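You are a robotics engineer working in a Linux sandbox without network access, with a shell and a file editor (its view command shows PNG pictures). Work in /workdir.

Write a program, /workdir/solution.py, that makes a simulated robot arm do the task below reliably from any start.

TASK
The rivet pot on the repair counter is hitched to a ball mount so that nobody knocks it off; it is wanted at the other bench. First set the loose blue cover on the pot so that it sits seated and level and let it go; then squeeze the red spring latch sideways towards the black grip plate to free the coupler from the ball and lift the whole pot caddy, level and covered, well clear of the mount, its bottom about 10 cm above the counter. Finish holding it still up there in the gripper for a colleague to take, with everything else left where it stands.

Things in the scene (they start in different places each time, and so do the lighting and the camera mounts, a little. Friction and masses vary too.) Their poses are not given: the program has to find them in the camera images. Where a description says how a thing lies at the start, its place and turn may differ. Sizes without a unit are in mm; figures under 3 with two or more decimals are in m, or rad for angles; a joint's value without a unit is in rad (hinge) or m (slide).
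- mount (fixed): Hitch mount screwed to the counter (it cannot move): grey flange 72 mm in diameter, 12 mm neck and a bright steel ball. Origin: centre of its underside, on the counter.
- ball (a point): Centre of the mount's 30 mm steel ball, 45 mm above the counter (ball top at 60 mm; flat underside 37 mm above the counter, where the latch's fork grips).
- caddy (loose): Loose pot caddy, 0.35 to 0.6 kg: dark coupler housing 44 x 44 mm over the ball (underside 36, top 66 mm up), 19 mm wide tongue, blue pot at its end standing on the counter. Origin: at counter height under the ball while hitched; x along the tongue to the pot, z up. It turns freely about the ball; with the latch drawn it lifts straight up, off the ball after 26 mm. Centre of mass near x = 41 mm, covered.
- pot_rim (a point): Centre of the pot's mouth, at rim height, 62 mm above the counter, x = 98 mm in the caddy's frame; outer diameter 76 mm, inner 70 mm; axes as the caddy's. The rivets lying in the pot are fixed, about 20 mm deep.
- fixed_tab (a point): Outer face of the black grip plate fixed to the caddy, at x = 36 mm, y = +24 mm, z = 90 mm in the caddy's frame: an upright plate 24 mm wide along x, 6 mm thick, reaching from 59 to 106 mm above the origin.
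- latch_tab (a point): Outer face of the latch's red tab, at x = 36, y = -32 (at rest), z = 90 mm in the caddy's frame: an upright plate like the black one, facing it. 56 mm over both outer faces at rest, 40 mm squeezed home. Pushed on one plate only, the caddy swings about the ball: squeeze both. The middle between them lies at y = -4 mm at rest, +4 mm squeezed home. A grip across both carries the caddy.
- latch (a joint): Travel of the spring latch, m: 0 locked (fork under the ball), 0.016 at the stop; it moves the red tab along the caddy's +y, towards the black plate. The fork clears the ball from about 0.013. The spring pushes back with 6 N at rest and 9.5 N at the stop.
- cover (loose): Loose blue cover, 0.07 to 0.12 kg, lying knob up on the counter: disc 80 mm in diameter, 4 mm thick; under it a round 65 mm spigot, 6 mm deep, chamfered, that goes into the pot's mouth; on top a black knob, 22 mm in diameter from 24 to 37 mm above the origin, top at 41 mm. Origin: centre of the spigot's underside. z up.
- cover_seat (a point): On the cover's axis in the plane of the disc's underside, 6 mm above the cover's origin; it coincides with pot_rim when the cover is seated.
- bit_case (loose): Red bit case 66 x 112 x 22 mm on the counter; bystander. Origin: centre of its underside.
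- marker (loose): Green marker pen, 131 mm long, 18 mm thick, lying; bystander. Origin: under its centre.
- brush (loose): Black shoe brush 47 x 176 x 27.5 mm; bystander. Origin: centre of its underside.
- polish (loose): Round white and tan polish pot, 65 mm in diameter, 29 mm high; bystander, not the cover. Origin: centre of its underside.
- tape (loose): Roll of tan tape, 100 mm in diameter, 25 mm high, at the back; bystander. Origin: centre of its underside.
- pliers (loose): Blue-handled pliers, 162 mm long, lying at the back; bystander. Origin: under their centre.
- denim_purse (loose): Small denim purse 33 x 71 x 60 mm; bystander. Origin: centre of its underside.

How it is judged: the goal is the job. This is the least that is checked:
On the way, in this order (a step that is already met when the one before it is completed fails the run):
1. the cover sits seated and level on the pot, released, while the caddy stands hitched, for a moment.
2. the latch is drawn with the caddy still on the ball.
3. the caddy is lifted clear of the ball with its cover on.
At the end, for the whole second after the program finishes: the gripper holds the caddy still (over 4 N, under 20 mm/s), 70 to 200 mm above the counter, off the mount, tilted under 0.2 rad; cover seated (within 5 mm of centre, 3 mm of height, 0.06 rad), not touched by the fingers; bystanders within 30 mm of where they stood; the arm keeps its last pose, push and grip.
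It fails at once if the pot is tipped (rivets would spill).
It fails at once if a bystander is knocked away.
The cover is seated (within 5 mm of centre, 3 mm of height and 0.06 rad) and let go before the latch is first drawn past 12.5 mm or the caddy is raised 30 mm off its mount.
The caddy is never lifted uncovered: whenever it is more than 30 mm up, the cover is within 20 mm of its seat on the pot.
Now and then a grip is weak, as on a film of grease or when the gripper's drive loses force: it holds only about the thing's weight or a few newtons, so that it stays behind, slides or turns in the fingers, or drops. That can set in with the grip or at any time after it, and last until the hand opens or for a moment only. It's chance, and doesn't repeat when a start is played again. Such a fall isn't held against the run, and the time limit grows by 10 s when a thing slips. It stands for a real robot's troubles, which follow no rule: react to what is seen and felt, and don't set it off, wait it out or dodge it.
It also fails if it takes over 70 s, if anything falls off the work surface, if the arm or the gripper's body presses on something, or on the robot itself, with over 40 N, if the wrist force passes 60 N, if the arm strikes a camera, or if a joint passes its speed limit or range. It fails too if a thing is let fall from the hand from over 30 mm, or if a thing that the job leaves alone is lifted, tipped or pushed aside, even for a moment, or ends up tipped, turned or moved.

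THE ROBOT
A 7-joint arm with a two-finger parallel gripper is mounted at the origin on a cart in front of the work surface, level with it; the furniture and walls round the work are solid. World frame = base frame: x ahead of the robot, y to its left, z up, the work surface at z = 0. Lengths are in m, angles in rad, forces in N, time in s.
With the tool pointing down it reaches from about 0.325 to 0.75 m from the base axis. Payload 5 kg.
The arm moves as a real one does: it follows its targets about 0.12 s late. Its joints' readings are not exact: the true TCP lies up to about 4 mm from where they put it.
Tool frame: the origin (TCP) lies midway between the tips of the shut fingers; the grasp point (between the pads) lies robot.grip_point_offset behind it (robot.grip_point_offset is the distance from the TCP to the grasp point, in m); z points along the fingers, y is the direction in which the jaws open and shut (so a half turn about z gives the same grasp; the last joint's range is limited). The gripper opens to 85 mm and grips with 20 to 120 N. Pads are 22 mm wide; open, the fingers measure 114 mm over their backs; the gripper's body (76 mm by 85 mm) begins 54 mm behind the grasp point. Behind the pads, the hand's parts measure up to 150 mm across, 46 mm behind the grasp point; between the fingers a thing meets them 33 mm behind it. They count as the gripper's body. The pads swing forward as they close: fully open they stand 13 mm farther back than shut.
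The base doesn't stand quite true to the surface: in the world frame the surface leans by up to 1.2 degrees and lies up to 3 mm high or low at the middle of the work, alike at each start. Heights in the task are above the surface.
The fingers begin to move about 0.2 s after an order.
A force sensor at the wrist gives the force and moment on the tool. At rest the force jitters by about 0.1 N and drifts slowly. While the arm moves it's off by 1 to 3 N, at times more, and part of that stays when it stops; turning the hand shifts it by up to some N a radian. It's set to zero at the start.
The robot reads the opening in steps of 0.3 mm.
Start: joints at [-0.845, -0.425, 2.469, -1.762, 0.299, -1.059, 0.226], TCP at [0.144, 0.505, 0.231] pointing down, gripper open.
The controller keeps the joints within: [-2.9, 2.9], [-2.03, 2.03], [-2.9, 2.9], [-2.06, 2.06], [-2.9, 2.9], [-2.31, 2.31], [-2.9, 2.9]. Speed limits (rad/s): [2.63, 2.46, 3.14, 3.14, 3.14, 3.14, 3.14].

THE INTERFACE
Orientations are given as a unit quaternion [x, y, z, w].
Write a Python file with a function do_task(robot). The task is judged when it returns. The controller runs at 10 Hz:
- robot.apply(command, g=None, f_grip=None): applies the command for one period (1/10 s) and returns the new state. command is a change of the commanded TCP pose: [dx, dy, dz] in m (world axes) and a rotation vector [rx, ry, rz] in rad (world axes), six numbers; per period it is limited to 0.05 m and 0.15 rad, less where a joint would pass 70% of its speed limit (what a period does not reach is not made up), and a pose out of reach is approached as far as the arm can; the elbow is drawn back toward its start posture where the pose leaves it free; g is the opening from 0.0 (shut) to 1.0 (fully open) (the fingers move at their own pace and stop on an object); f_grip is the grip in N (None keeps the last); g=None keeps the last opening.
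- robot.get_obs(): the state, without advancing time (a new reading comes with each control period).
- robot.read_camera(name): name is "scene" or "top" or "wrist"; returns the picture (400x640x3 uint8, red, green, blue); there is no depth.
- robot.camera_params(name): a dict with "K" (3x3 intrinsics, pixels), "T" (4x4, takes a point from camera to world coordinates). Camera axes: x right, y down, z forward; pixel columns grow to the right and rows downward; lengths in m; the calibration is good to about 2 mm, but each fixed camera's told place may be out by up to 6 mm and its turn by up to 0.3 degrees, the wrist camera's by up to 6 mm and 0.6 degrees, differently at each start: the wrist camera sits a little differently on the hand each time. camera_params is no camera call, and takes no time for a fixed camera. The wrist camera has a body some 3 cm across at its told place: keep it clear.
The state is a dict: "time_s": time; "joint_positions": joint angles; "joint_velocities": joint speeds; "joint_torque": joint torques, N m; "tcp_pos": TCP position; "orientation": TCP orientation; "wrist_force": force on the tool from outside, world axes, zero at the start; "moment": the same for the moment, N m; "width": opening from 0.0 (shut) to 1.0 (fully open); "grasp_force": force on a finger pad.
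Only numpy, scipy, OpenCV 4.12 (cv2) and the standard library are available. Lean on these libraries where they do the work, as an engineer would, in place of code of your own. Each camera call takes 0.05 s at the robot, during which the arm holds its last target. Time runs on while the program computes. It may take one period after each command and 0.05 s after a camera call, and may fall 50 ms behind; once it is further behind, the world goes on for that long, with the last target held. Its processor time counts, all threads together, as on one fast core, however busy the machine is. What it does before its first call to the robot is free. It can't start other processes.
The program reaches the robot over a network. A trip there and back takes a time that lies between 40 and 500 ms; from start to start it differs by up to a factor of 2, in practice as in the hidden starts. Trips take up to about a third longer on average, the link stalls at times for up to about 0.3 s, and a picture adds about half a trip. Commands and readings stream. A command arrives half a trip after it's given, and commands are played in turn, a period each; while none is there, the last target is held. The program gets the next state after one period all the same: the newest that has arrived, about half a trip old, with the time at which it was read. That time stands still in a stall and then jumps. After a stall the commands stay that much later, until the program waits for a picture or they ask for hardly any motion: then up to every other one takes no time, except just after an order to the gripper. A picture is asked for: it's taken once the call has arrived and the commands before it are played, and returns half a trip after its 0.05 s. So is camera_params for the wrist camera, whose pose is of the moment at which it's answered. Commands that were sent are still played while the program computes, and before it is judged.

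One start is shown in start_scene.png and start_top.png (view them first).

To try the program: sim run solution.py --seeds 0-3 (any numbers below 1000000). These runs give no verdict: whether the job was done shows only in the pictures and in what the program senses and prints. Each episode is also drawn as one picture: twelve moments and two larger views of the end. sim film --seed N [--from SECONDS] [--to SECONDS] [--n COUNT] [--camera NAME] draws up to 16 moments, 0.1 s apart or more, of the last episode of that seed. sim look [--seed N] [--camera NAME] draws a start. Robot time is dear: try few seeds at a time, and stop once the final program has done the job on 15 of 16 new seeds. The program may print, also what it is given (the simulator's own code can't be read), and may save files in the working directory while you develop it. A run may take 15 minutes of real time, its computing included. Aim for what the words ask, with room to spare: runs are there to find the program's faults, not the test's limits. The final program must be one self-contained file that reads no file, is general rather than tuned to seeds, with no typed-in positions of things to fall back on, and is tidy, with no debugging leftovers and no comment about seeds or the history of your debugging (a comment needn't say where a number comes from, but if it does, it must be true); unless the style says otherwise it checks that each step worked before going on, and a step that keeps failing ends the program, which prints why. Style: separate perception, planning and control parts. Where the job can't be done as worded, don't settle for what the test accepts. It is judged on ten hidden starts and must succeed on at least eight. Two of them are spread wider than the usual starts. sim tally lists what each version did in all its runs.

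View /workdir/start_scene.png

View /workdir/start_top.png

```bash
cd /workdir; ls -la; sim --help; which python python3; python3 -c "import cv2,scipy,numpy;print(cv2.__version__,scipy.__version__,numpy.__version__)"; nproc
```

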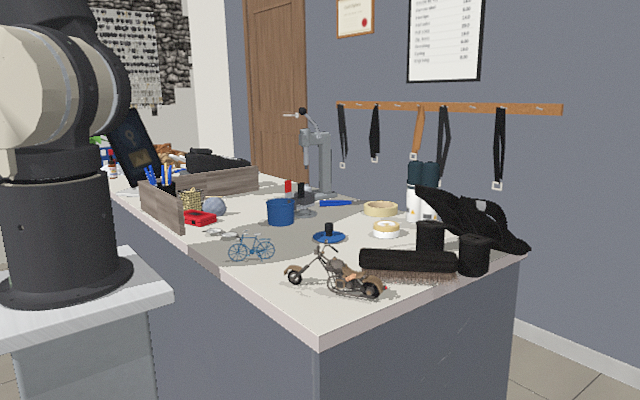

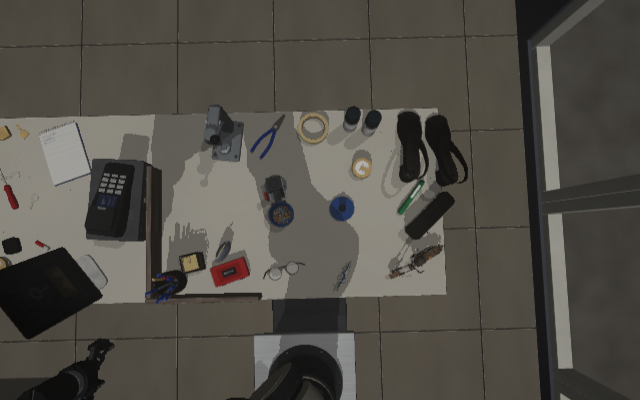

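```text
total 708
drwxr-xr-x  3 agent agent   4096 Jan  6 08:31 .
drwxr-xr-x 23 root  root    4096 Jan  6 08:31 ..
drwxr-xr-x  2 agent agent   4096 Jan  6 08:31 pics
-rw-r--r--  1 agent agent 438763 Jan  1  1970 start_scene.png
-rw-r--r--  1 agent agent 267932 Jan  1  1970 start_top.png
usage: sim [-h] {run,look,film,tally} ...

positional arguments:
  {run,look,film,tally}

options:
  -h, --help            show this help message and exit
/bin/python
/bin/python3
4.12.0 1.16.1 2.3.5
4
```

```bash
cd /workdir; for c in run look film tally; do sim $c --help; done; ls pics; for s in 1 2 3; do sim look --seed $s --camera top; done; sim look --seed 1 --camera wrist
```

```text
usage: sim run [-h] [--seeds SEEDS] [--film] program

positional arguments:
  program

options:
  -h, --help     show this help message and exit
  --seeds SEEDS
  --film
usage: sim look [-h] [--seed SEED] [--camera CAMERA]

options:
  -h, --help       show this help message and exit
  --seed SEED
  --camera CAMERA
usage: sim film [-h] [--seed SEED] [--from START] [--to STOP] [--n N]
                [--camera CAMERA]

options:
  -h, --help       show this help message and exit
  --seed SEED
  --from START
  --to STOP
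  --n N
  --camera CAMERA
usage: sim tally [-h] [program]

positional arguments:
  program

options:
  -h, --help  show this help message and exit
picture: /workdir/pics/look_1.png
picture: /workdir/pics/look_2.png
picture: /workdir/pics/look_3.png
picture: /workdir/pics/look_4.png
```

View /workdir/pics/look_1.png

View /workdir/pics/look_2.png

View /workdir/pics/look_3.png

View /workdir/pics/look_4.png

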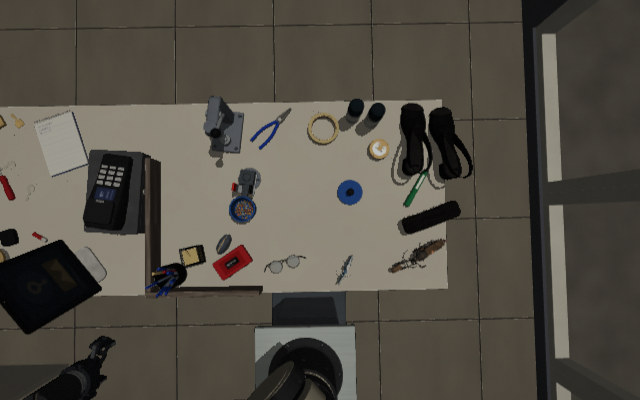

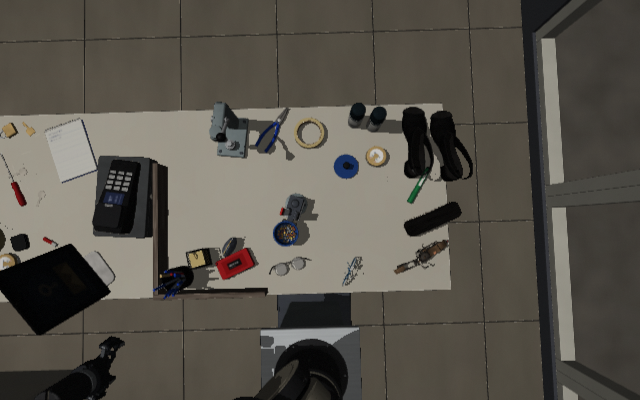

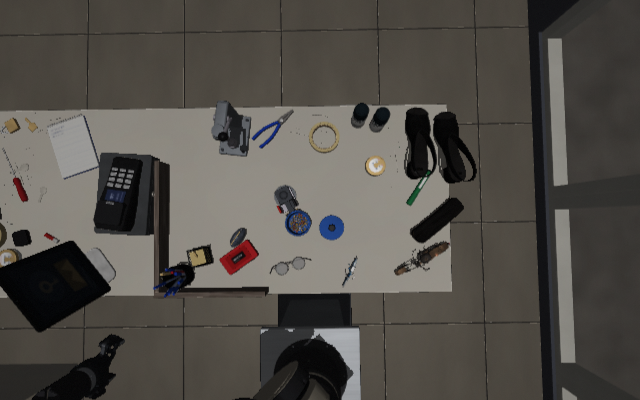

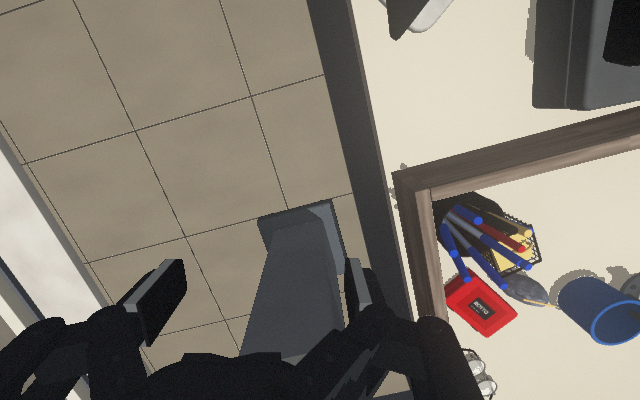

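```bash
cd /workdir; mkdir -p dev data; cat > dev/p0.py <<'E'
import numpy as np, cv2
from scipy.spatial.transform import Rotation as R
np.set_printoptions(precision=4,suppress=True,linewidth=150)
def do_task(robot):
    o=robot.get_obs(); print(o); print(robot.grip_point_offset, [a for a in dir(robot) if a[0]!='_'])
    Rt=R.from_quat(o['orientation']).as_matrix(); print(Rt)
    for n in ('scene','top','wrist'):
        p=robot.camera_params(n); print(n,np.array(p['K']),np.array(p['T']),sep='\n')
        print(robot.get_obs()['time_s'])
    T=np.eye(4);T[:3,:3]=Rt;T[:3,3]=o['tcp_pos']
    print(np.linalg.inv(T)@np.array(p['T']))
E
sim run dev/p0.py --seeds 1
```

```text
seed 1: ran (1.34 s)
  peaks (forces smoothed over 0.04 s; joint_speed as a share of its limit): {'wrist_N': 0.03, 'joint_speed': 0.0}
  printed:
    {'time_s': 0.0, 'joint_positions': array([-0.8454, -0.4253,  2.4696, -1.7624,  0.299 , -1.0587,  0.2258]), 'joint_velocities': array([-0.0023, -0.0002,  0.0029,  0.0026,  0.0017,  0.0022,  0.0012]), 'joint_torque': array([ -1.0777,  55.4752, -11.5736,  26.9618,  -1.8811,  -0.0122,   0.0041]), 'tcp_pos': array([0.1439, 0.5048, 0.2311]), 'orientation': array([ 0.7982,  0.6024, -0.0001,  0.0002]), 'wrist_force': array([0., 0., 0.]), 'moment': array([ 0.0029, -0.0066,  0.0019]), 'grasp_force': 0.0, 'width': 1.0004683840749415}
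    0.0187 ['Unreachable', 'apply', 'camera_params', 'get_obs', 'grip_point_offset', 'read_camera']
    [[ 0.2742  0.9617  0.0002]
     [ 0.9617 -0.2742 -0.0005]
     [-0.0004  0.0003 -1.    ]]
    scene
    [[437.7529   0.     316.1192]
     [  0.     437.7529 198.7842]
     [  0.       0.       1.    ]]
    [[ 0.7957 -0.1615  0.5838 -0.0675]
     [-0.6056 -0.1911  0.7725 -0.9131]
     [-0.0132 -0.9682 -0.2499  0.3576]
     [ 0.      0.      0.      1.    ]]
    0.0
    top
    [[434.6968   0.     319.4173]
     [  0.     434.6968 197.1113]
     [  0.       0.       1.    ]]
    [[-0.0192 -0.9994  0.0294  0.5142]
     [-0.9998  0.0191 -0.0053 -0.0407]
     [ 0.0047 -0.0295 -0.9996  1.3881]
     [ 0.      0.      0.      1.    ]]
    0.0
    wrist
    [[278.6314   0.     313.5256]
     [  0.     278.6314 197.4414]
     [  0.       0.       1.    ]]
    [[ 0.9614 -0.2599 -0.0898  0.1882]
     [-0.275  -0.9085 -0.3145  0.5799]
     [ 0.0002  0.3271 -0.945   0.3741]
     [ 0.      0.      0.      1.    ]]
    0.025
    [[-0.0009 -0.9451 -0.3267  0.0843]
     [ 1.     -0.0008 -0.0004  0.022 ]
     [ 0.0002 -0.3267  0.9451 -0.1429]
     [ 0.      0.      0.      1.    ]]
1 run
```

```bash
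cd /workdir; for s in $(seq 4 27); do f=$(sim look --seed $s --camera top | awk '{print $2}'); cp $f data/top_$s.png; done; python3 - <<'E'
import cv2,numpy as np
ims=[cv2.imread(f'data/top_{s}.png')[90:310,150:450] for s in range(4,28)]
m=np.vstack([np.hstack(ims[i*6:i*6+6]) for i in range(4)])
cv2.imwrite('data/m.png',m)
E
```

View /workdir/data/m.png

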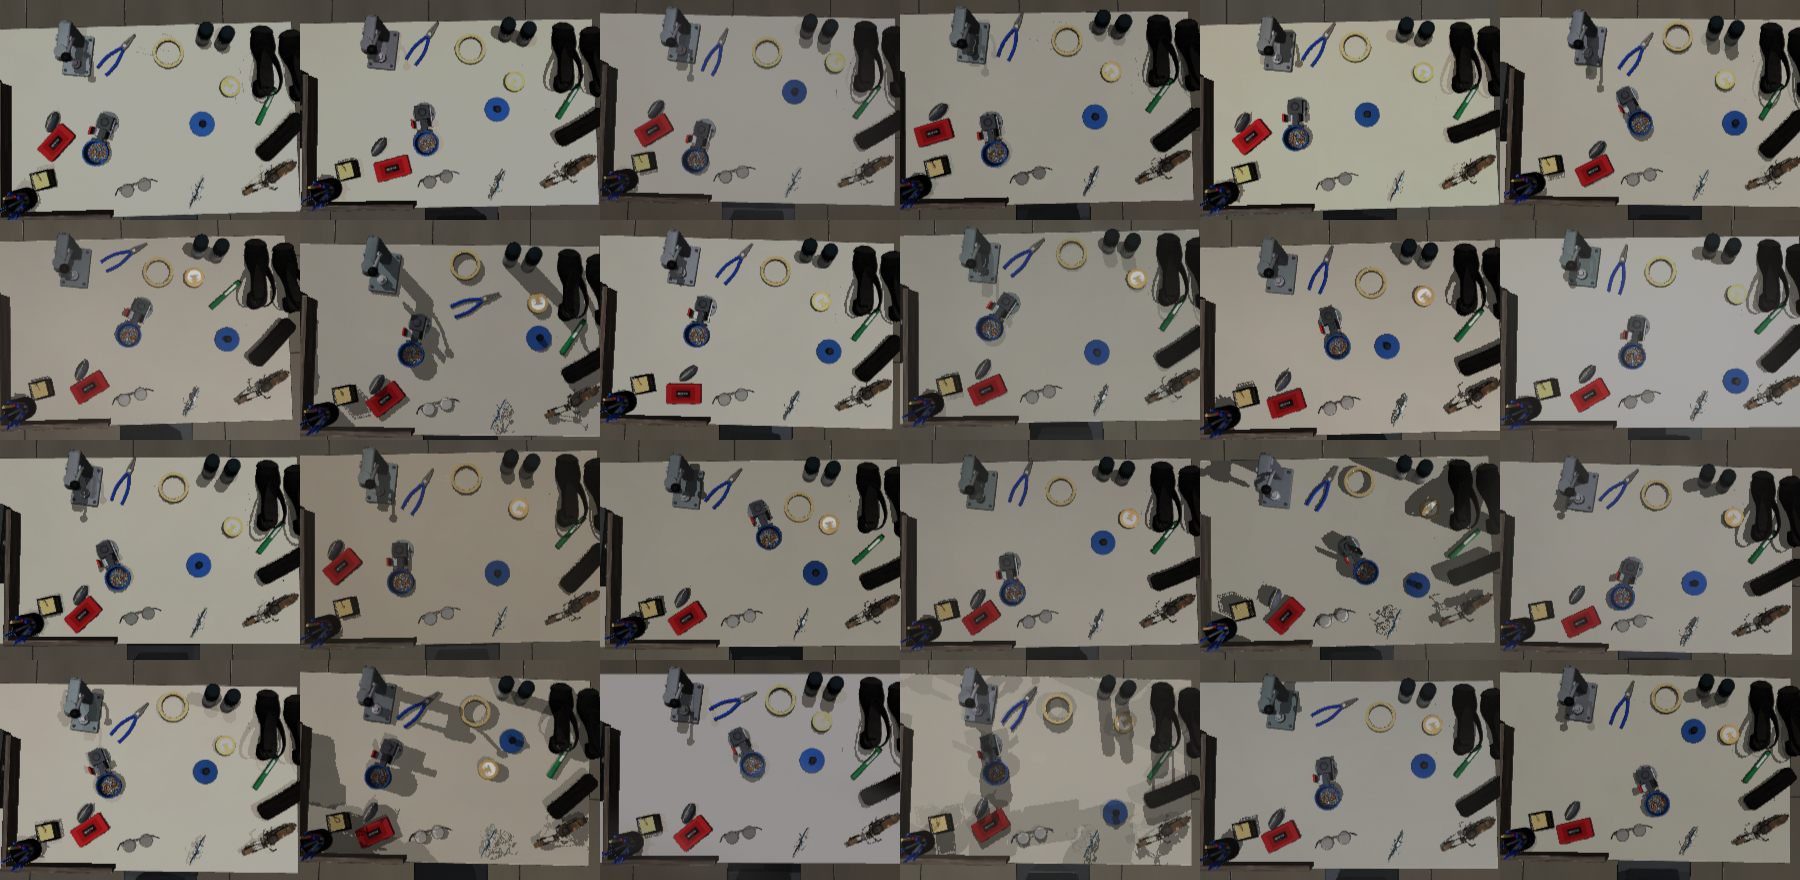

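```bash
cd /workdir; cat > dev/p1.py <<'E'
import numpy as np, cv2, pickle, time
from scipy.spatial.transform import Rotation as R
np.set_printoptions(precision=4,suppress=True,linewidth=150)
def down(yaw): return R.from_euler('z',yaw)*R.from_euler('x',np.pi)
def do_task(robot):
    o=robot.get_obs()
    st={'p':np.array(o['tcp_pos']),'R':R.from_quat(o['orientation'])}
    log=[];shots=[]
    def go(p,Rg,v=0.25,g=None):
        p0,R0=st['p'].copy(),st['R']; rv=(Rg*R0.inv()).as_rotvec()
        n=int(np.ceil(max(np.linalg.norm(p-p0)/v,np.linalg.norm(rv)/0.8)*15))+1
        for i in range(1,n+1):
            s=i/n; s=s*s*(3-2*s)
            pn=p0+s*(p-p0); Rn=R.from_rotvec(s*rv)*R0
            o=robot.apply(np.r_[pn-st['p'],(Rn*st['R'].inv()).as_rotvec()],g); st['p'],st['R']=pn,Rn
            log.append((pn,o))
        for i in range(5): log.append((pn,robot.apply(np.zeros(6))))
    def shot(tag,cam='wrist'):
        t0=robot.get_obs()['time_s']
        im=robot.read_camera(cam); o=robot.get_obs(); cp=robot.camera_params(cam)
        shots.append(dict(tag=tag,im=im,o=o,cp=cp,cam=cam))
        print(tag,t0,o['time_s'],o['tcp_pos']-st['p'],(R.from_quat(o['orientation'])*st['R'].inv()).as_rotvec(),o['joint_positions'],o['wrist_force'])
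    shot('top','top'); shot('scene','scene');shot('w0')
    im=shots[0]['im'].astype(float); K=np.array(shots[0]['cp']['K']);T=np.array(shots[0]['cp']['T'])
    b=((im[...,2]-im[...,0])/(im.sum(2)+20)>0.15).astype(np.uint8)
    b[:,:190]=0;b[260:]=0;b[:140]=0
    b=cv2.morphologyEx(b,cv2.MORPH_CLOSE,np.ones((3,3)))
    cs=[c for c in cv2.findContours(b,cv2.RETR_EXTERNAL,cv2.CHAIN_APPROX_NONE)[0]]
    cs=[cv2.minEnclosingCircle(c) for c in cs if cv2.contourArea(cv2.convexHull(c))>300 and cv2.minEnclosingCircle(c)[1]<17]
    cs.sort(key=lambda c:c[0][0]); print(cs)
    def bp(uv,z):
        d=T[:3,:3]@np.linalg.solve(K,[*uv,1]); return T[:3,3]+d*(z-T[2,3])/d[2]
    pot=bp(cs[0][0],0.05);cov=bp(cs[-1][0],0.01); print(pot,cov)
    go(np.array([0.38,0.3,0.26]),down(0.6))
    go(np.r_[pot[:2]+[0.03,0],0.2],down(0)); shot('pot_hi')
    go(np.r_[pot[:2]+[0.03,0],0.14],down(0)); shot('pot_lo')
    go(np.r_[pot[:2]+[0.0,0],0.14],down(-0.8)); shot('pot_r1')
    go(np.r_[pot[:2]+[0.0,0],0.14],down(0.8)); shot('pot_r2')
    go(np.r_[cov[:2],0.16],down(0)); shot('cov_hi')
    go(np.r_[cov[:2],0.09],down(0)); shot('cov_lo')
    go(np.r_[cov[:2],0.09],down(0.8)); shot('cov_r2')
    go(np.r_[cov[:2],0.09],down(-0.8)); shot('cov_r1')
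    for g in (0.6,0.3,0.0):
        for i in range(10): log.append((st['p'],robot.apply(np.zeros(6),g)))
        shot('g%.1f'%g)
    pickle.dump((shots,log),open('data/p1_%d.pkl'%int(pot[0]*1e4),'wb'))
E
sim run dev/p1.py --seeds 1; ls data/*.pkl
```

```text
seed 1: ran (27.22 s)
  peaks (forces smoothed over 0.04 s; joint_speed as a share of its limit): {'wrist_N': 0.97, 'joint_speed': 0.3}
  printed:
    top 0.0 0.0917 [-0.  0. -0.] [-0. -0.  0.] [-0.8454 -0.4253  2.4696 -1.7623  0.2989 -1.0587  0.2258] [ 0.0349 -0.0309 -0.0371]
    scene 0.0917 0.225 [-0.  0.  0.] [ 0. -0.  0.] [-0.8454 -0.4253  2.4695 -1.7623  0.2989 -1.0587  0.2258] [-0.0123 -0.0436 -0.0855]
    w0 0.225 0.3417 [0. 0. 0.] [ 0. -0. -0.] [-0.8454 -0.4253  2.4695 -1.7623  0.2989 -1.0587  0.2258] [ 0.0572 -0.0409  0.0714]
    [((241.91006469726562, 208.59352111816406), 13.186673164367676), ((349.4758605957031, 191.84483337402344), 12.250454902648926)]
    [0.5228 0.1913 0.05  ] [ 0.5696 -0.1436  0.01  ]
    pot_hi 4.7917 4.9167 [-0.0002  0.0014  0.0006] [ 0.0015 -0.0005  0.002 ] [-1.9347 -0.6668  2.4597 -1.5484  0.4565 -1.089   0.4138] [-7.4415  0.1297 -0.1617]
    pot_lo 5.9583 6.075 [0.0002 0.0009 0.0013] [ 0.0031 -0.0015  0.0002] [-1.9879 -0.7256  2.5627 -1.6071  0.4655 -0.9467  0.4142] [-7.0219 -0.3254  0.4642]
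    pot_r1 8.225 8.35 [0.0001 0.     0.0002] [ 0.0003 -0.0004 -0.0003] [-1.8744 -0.7207  2.4444 -1.7126  0.5625 -0.9181  1.1401] [-9.7481  4.1769  0.0155]
    pot_r2 11.9917 12.1167 [0.0004 0.0002 0.0003] [ 0.0009 -0.0008 -0.0002] [-2.0297 -0.593   2.7647 -1.7266  0.2719 -0.8726 -0.1824] [-2.5889 -1.1422 -0.1525]
    cov_hi 14.8583 15.0 [-0.0002  0.0005  0.0002] [0.0008 0.0003 0.0004] [-2.5756 -0.6916  2.5777 -1.5826  0.4206 -0.9912 -0.1283] [-7.1232 -0.1696  0.2284]
    cov_lo 16.1333 16.3083 [0.0004 0.0005 0.0007] [ 0.0013 -0.0016  0.    ] [-2.6246 -0.7884  2.6629 -1.626   0.4562 -0.8386 -0.1504] [-7.205   0.5132  0.0167]
    cov_r2 18.45 18.5667 [-0.0001  0.     -0.0001] [0.0001 0.0002 0.    ] [-2.6925 -0.7438  2.797  -1.6316  0.3177 -0.8221 -0.8296] [-3.0069 -1.2499  0.2088]
    cov_r1 22.2167 22.35 [0.     0.0002 0.0001] [ 0.0002 -0.0004  0.    ] [-2.5618 -0.8568  2.5148 -1.6145  0.6154 -0.8758  0.5118] [-9.743   3.9717  0.1778]
    g0.6 23.3917 23.5167 [0.0001 0.0001 0.0002] [ 0.0001 -0.0005 -0.    ] [-2.5852 -0.828   2.5737 -1.6199  0.5511 -0.8582  0.567 ] [-9.4039  4.2571 -0.0611]
    g0.3 24.5583 24.6833 [0.     0.0001 0.0002] [ 0.     -0.0005 -0.0001] [-2.6021 -0.8102  2.6133 -1.6231  0.5082 -0.8484  0.6042] [-9.6285  4.2903 -0.0217]
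    g0.0 25.725 25.8583 [0.     0.0001 0.0002] [ 0.     -0.0004 -0.0001] [-2.6127 -0.8001  2.6372 -1.6248  0.4827 -0.8432  0.6263] [-9.5411  4.3637  0.122 ]
seed 1 drawn, picture: /workdir/pics/film_2_1.png
1 run
data/p1_5227.pkl
```

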